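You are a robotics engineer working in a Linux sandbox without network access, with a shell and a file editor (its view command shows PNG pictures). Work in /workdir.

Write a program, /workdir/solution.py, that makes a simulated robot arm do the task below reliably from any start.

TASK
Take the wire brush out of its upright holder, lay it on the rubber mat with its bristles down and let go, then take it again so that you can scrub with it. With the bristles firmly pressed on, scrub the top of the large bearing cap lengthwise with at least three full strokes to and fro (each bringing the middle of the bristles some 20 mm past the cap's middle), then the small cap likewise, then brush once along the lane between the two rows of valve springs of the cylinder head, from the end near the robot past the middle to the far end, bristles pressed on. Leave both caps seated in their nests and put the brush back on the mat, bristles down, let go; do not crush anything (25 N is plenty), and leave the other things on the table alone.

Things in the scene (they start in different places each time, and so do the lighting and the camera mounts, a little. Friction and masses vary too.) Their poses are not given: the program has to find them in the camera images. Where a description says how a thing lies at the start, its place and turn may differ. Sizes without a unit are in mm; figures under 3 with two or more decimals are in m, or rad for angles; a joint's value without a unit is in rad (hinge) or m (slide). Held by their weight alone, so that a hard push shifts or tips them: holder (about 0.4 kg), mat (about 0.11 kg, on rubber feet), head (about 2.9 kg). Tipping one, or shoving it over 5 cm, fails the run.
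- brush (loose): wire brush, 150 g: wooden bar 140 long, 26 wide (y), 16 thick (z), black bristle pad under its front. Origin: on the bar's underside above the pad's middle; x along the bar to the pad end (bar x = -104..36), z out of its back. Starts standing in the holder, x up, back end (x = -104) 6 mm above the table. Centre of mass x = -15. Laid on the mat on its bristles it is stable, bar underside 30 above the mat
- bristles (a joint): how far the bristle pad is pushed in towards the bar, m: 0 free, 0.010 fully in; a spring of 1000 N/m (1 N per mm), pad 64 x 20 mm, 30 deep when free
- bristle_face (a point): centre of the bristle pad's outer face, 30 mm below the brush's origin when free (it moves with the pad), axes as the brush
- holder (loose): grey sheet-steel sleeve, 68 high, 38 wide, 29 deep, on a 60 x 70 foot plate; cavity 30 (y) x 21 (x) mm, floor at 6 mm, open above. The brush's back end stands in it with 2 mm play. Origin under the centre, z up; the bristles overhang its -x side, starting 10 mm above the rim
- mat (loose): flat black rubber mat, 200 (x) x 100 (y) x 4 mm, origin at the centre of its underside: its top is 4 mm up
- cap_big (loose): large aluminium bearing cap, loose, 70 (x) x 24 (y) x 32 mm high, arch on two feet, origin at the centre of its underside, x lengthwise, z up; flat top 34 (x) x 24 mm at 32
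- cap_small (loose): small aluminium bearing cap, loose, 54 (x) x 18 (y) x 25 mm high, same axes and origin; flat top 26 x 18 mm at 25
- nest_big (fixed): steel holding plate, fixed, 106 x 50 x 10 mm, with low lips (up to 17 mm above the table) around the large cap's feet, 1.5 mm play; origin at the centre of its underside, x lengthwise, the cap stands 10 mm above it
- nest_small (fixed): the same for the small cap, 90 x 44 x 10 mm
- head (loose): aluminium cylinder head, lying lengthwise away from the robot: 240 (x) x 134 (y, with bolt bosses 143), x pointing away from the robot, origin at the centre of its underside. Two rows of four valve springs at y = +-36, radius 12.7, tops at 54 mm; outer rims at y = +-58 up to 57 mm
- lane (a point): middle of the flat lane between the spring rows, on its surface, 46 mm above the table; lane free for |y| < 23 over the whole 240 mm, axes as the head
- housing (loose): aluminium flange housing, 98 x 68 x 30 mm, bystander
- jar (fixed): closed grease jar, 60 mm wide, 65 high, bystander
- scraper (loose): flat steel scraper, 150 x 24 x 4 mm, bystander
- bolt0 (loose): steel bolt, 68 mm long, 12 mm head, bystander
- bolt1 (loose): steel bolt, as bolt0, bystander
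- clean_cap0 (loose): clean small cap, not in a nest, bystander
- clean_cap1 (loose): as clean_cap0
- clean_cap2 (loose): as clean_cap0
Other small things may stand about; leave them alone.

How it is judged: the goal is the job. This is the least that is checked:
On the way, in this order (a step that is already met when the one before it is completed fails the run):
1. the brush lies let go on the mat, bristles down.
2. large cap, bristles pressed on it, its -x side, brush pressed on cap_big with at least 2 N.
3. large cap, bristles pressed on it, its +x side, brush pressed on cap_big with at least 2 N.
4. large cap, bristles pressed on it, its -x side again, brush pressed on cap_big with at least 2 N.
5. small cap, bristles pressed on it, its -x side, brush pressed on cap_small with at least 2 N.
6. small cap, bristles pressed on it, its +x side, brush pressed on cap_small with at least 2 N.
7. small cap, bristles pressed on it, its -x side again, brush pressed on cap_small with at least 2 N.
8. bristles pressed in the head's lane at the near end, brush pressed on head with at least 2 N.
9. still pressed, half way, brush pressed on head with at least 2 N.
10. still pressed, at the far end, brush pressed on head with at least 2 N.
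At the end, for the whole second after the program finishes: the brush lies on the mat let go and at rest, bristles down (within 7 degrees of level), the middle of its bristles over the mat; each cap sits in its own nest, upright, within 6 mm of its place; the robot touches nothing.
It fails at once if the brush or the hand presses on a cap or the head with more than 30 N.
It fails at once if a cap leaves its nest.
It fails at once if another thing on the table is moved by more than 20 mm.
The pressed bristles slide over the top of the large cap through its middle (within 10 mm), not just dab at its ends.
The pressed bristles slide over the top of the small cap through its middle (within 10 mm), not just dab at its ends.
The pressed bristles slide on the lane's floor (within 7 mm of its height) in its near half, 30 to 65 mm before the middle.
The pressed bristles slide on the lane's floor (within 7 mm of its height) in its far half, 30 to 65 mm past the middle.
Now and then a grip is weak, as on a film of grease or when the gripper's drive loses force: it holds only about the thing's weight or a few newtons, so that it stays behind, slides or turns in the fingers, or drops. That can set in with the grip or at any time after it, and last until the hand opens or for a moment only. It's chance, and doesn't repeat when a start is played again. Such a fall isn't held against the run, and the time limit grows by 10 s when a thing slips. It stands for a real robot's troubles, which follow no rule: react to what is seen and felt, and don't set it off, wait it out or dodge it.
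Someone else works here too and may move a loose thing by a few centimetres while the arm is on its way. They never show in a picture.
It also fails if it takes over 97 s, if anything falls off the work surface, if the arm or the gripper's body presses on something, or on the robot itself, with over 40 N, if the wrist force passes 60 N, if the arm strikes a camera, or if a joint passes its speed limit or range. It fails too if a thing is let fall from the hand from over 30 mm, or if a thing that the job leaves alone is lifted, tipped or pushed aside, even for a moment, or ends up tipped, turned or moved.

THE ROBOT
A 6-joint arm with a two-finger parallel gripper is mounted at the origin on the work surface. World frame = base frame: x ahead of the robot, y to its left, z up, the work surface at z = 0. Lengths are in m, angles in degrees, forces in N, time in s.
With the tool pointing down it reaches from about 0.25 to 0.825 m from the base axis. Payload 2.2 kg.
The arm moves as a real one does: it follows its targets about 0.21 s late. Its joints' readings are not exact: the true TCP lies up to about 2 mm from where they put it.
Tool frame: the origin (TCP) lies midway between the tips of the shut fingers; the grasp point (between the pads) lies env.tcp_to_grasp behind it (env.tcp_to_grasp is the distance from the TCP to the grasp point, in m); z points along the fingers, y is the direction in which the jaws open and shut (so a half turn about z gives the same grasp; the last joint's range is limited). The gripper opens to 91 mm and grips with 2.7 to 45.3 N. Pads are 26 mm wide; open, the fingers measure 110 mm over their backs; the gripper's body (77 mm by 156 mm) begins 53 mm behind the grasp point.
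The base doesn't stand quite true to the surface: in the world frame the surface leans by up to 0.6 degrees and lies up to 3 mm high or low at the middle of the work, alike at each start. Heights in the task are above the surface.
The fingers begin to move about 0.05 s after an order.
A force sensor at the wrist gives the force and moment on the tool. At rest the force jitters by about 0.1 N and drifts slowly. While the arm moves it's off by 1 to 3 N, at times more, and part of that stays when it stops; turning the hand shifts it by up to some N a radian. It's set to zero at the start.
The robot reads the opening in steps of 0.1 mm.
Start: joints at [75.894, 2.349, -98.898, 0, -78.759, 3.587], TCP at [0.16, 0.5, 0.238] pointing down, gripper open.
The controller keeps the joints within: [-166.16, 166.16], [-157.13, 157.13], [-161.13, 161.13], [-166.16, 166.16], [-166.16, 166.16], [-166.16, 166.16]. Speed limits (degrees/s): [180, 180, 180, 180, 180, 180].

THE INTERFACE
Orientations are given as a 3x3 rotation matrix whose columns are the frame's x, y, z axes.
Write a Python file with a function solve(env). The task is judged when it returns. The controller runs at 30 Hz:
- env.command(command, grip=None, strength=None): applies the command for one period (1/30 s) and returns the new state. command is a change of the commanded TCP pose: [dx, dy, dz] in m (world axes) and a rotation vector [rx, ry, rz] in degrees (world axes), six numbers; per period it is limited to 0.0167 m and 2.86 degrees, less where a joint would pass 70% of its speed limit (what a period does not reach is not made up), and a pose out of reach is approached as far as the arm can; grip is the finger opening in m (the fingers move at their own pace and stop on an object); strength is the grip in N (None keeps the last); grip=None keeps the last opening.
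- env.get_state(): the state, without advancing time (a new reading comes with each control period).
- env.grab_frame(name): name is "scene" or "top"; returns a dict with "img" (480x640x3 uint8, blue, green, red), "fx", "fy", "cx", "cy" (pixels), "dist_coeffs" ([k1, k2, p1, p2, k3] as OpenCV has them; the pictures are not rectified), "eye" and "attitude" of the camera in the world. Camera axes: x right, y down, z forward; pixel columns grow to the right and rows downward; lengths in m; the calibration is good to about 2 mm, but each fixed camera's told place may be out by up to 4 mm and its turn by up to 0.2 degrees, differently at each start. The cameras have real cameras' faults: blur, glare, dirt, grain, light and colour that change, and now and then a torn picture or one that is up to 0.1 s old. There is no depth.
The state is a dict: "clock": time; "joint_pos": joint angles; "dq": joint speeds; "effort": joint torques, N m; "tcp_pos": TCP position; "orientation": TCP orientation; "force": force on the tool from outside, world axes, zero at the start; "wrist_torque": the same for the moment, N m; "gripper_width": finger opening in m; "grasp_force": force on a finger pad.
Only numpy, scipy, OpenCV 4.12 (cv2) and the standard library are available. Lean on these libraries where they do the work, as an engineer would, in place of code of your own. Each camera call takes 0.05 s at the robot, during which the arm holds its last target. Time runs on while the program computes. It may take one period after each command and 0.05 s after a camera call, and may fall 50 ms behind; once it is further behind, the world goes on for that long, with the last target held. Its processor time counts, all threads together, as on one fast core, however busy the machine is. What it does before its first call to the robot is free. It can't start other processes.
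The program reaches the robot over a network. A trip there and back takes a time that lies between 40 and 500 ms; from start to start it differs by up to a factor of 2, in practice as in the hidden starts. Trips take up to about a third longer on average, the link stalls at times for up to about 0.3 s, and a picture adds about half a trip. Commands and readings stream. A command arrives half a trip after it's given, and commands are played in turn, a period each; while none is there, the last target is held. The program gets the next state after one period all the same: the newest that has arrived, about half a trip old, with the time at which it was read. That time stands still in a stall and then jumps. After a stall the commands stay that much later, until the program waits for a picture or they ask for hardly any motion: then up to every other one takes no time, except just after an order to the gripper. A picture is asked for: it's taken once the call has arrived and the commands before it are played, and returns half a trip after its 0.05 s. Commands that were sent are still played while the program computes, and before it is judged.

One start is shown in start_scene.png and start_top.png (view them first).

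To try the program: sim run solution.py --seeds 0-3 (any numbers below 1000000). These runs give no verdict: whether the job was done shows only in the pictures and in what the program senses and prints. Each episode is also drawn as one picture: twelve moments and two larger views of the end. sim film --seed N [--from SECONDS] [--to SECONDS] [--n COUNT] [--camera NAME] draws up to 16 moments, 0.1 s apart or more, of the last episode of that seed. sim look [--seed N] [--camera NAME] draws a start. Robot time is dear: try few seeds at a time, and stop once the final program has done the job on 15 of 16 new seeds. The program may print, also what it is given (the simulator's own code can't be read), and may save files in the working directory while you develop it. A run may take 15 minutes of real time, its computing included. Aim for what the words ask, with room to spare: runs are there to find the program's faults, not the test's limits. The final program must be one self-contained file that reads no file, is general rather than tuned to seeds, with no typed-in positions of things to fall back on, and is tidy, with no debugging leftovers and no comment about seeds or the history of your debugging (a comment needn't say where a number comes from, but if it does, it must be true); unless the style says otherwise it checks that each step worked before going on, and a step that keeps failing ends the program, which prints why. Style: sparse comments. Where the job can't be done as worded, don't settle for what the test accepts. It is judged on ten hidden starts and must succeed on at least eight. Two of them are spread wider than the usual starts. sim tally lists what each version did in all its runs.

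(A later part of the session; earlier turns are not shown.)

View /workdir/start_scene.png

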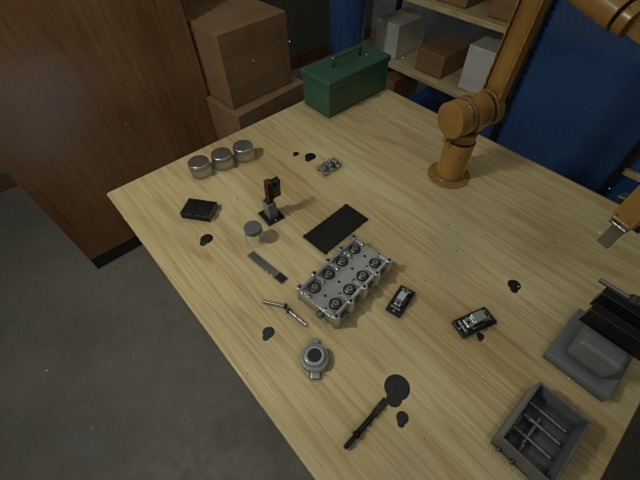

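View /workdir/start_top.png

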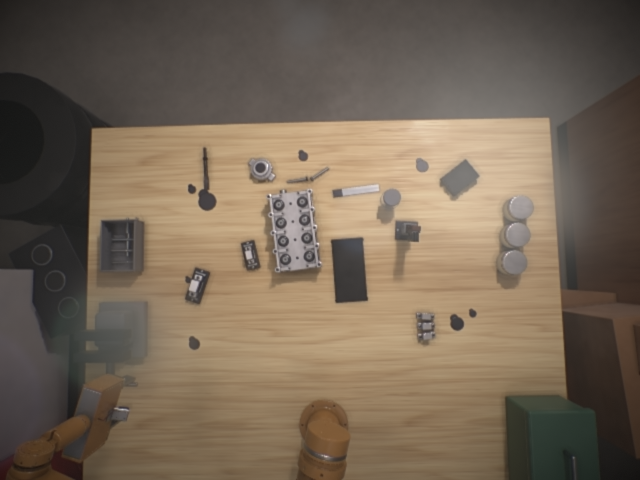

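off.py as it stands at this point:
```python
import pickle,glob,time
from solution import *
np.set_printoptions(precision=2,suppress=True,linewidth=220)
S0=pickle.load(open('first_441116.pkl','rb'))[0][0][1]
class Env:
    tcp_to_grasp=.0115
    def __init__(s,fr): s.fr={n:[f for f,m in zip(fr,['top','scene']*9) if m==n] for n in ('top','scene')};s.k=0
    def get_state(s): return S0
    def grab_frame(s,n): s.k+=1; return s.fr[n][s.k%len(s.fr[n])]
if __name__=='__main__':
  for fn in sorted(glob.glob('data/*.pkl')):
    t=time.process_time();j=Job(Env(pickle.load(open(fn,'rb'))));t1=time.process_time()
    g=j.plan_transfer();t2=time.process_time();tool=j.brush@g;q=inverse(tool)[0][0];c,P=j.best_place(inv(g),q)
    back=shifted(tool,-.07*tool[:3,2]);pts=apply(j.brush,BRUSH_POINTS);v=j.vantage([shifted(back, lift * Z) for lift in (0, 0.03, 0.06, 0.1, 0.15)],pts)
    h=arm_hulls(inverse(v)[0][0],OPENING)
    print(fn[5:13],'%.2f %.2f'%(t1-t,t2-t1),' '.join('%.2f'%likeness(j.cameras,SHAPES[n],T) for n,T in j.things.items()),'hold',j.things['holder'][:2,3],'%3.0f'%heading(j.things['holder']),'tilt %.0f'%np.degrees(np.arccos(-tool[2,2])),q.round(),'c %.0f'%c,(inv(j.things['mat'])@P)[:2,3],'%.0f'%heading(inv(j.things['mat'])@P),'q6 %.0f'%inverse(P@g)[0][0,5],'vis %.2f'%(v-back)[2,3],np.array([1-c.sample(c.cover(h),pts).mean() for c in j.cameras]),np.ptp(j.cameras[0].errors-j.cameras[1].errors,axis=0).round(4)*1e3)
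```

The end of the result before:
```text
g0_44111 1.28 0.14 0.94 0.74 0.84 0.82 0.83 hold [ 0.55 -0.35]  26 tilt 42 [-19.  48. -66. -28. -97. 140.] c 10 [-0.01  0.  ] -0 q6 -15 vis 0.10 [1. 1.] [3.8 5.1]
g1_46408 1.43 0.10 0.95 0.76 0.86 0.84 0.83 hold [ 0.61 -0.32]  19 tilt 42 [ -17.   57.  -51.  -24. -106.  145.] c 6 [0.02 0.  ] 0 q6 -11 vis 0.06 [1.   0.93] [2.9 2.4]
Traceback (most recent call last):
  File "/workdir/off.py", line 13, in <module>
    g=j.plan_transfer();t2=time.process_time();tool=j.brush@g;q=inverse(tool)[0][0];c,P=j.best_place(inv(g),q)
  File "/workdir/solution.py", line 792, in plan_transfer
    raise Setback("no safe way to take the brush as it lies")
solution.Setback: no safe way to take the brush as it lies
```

```bash
cd /workdir; cat > an.py <<'E'
from off import *
j=Job(Env(pickle.load(open('data/g2_450811.pkl','rb'))));print(j.things['holder'],j.things['mat']);brush=j.brush
for a,side in product(range(0,360,15),(1,-1)):
    tool=brush@j.grasp(np.array([-.01,0,.006]),side*Y,turn(Y,a)@X)
    if tool[2,2]>-.45: continue
    back = shifted(tool, -0.07 * tool[:3, 2]);q,u=inverse([tool, back, raised(back, SAFE_HEIGHT), shifted(tool, 0.12 * Z)])
    print(a,side,q[0].round(),q[:,2].round(),u,'%.3f'%BRUSH.clearance(brush, apply(tool, HAND_POINTS)),j.best_place(inv(tool)@brush,q[0])[0],j.hand_cost(tool,OPENING))
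E
python3 an.py
```

```text
[[ 1.    0.05  0.    0.64]
 [-0.05  1.    0.   -0.33]
 [ 0.    0.    1.    0.  ]
 [ 0.    0.    0.    1.  ]] [[ 1.    0.08  0.    0.49]
 [-0.08  1.    0.   -0.24]
 [ 0.    0.    1.    0.  ]
 [ 0.    0.    0.    1.  ]]
120 1 [ -19.   91.   -0.  -23. -143.  -28.] [-0. -0. -0. -0.] [False False False False] 0.023 13.12107766939559 0
120 -1 [ -19.   91.   -0.  -23. -143.  152.] [-0. -0. -0. -0.] [False False False False] 0.023 6.5546031102099835 0
135 1 [ -20.   73.  -23.  -14. -124.  -21.] [-23.  -0.  -0.  -0.] [False False False False] 0.013 12.410252529354652 0
135 -1 [ -20.   73.  -23.  -14. -124.  159.] [-23.  -0.  -0.  -0.] [False False False False] 0.013 6.8317210173474825 0
150 1 [ -21.   56.  -47.   -8. -103.  -18.] [-47. -31. -23. -38.] [ True  True False  True] 0.010 1016.9946150757237 0
150 -1 [ -21.   56.  -47.   -8. -103.  162.] [-47. -31. -23. -38.] [False  True False  True] 0.010 6.942042402802681 0
165 1 [-23.  44. -64.  -4. -84. -19.] [-64. -56. -52. -56.] [ True  True  True  True] 0.007 inf 0
165 -1 [-23.  44. -64.  -4. -84. 161.] [-64. -56. -52. -56.] [ True  True  True  True] 0.007 inf 0
180 1 [-25.  33. -78.   1. -66. -23.] [-78. -75. -71. -71.] [ True  True  True  True] 0.006 inf 0
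180 -1 [-25.  33. -78.   1. -66. 157.] [-78. -75. -71. -71.] [ True  True  True  True] 0.006 inf 0
195 1 [-28.  25. -90.  10. -49. -30.] [-90. -91. -87. -84.] [ True  True  True  True] 0.003 inf 0
195 -1 [-28.  25. -90.  10. -49. 150.] [-90. -91. -87. -84.] [ True  True  True  True] 0.003 inf 0
210 1 [ -31.   20. -100.   28.  -33.  -48.] [-100. -103. -100.  -95.] [ True  True  True  True] 0.000 inf 0
210 -1 [ -31.   20. -100.   28.  -33.  132.] [-100. -103. -100.  -95.] [ True  True  True  True] 0.000 inf 0
225 1 [ -36.   18. -107.   64.  -27.  -85.] [-107. -113. -110. -104.] [ True  True  True  True] 0.001 inf 0
225 -1 [ -36.   18. -107.   64.  -27.   95.] [-107. -113. -110. -104.] [ True  True  True  True] 0.001 inf 0
240 1 [ -42.   21. -112.  104.  -36. -127.] [-112. -120. -118. -111.] [ True  True  True  True] 0.005 inf 0
240 -1 [ -42.   21. -112.  104.  -36.   53.] [-112. -120. -118. -111.] [ True  True  True  True] 0.005 inf 0
```

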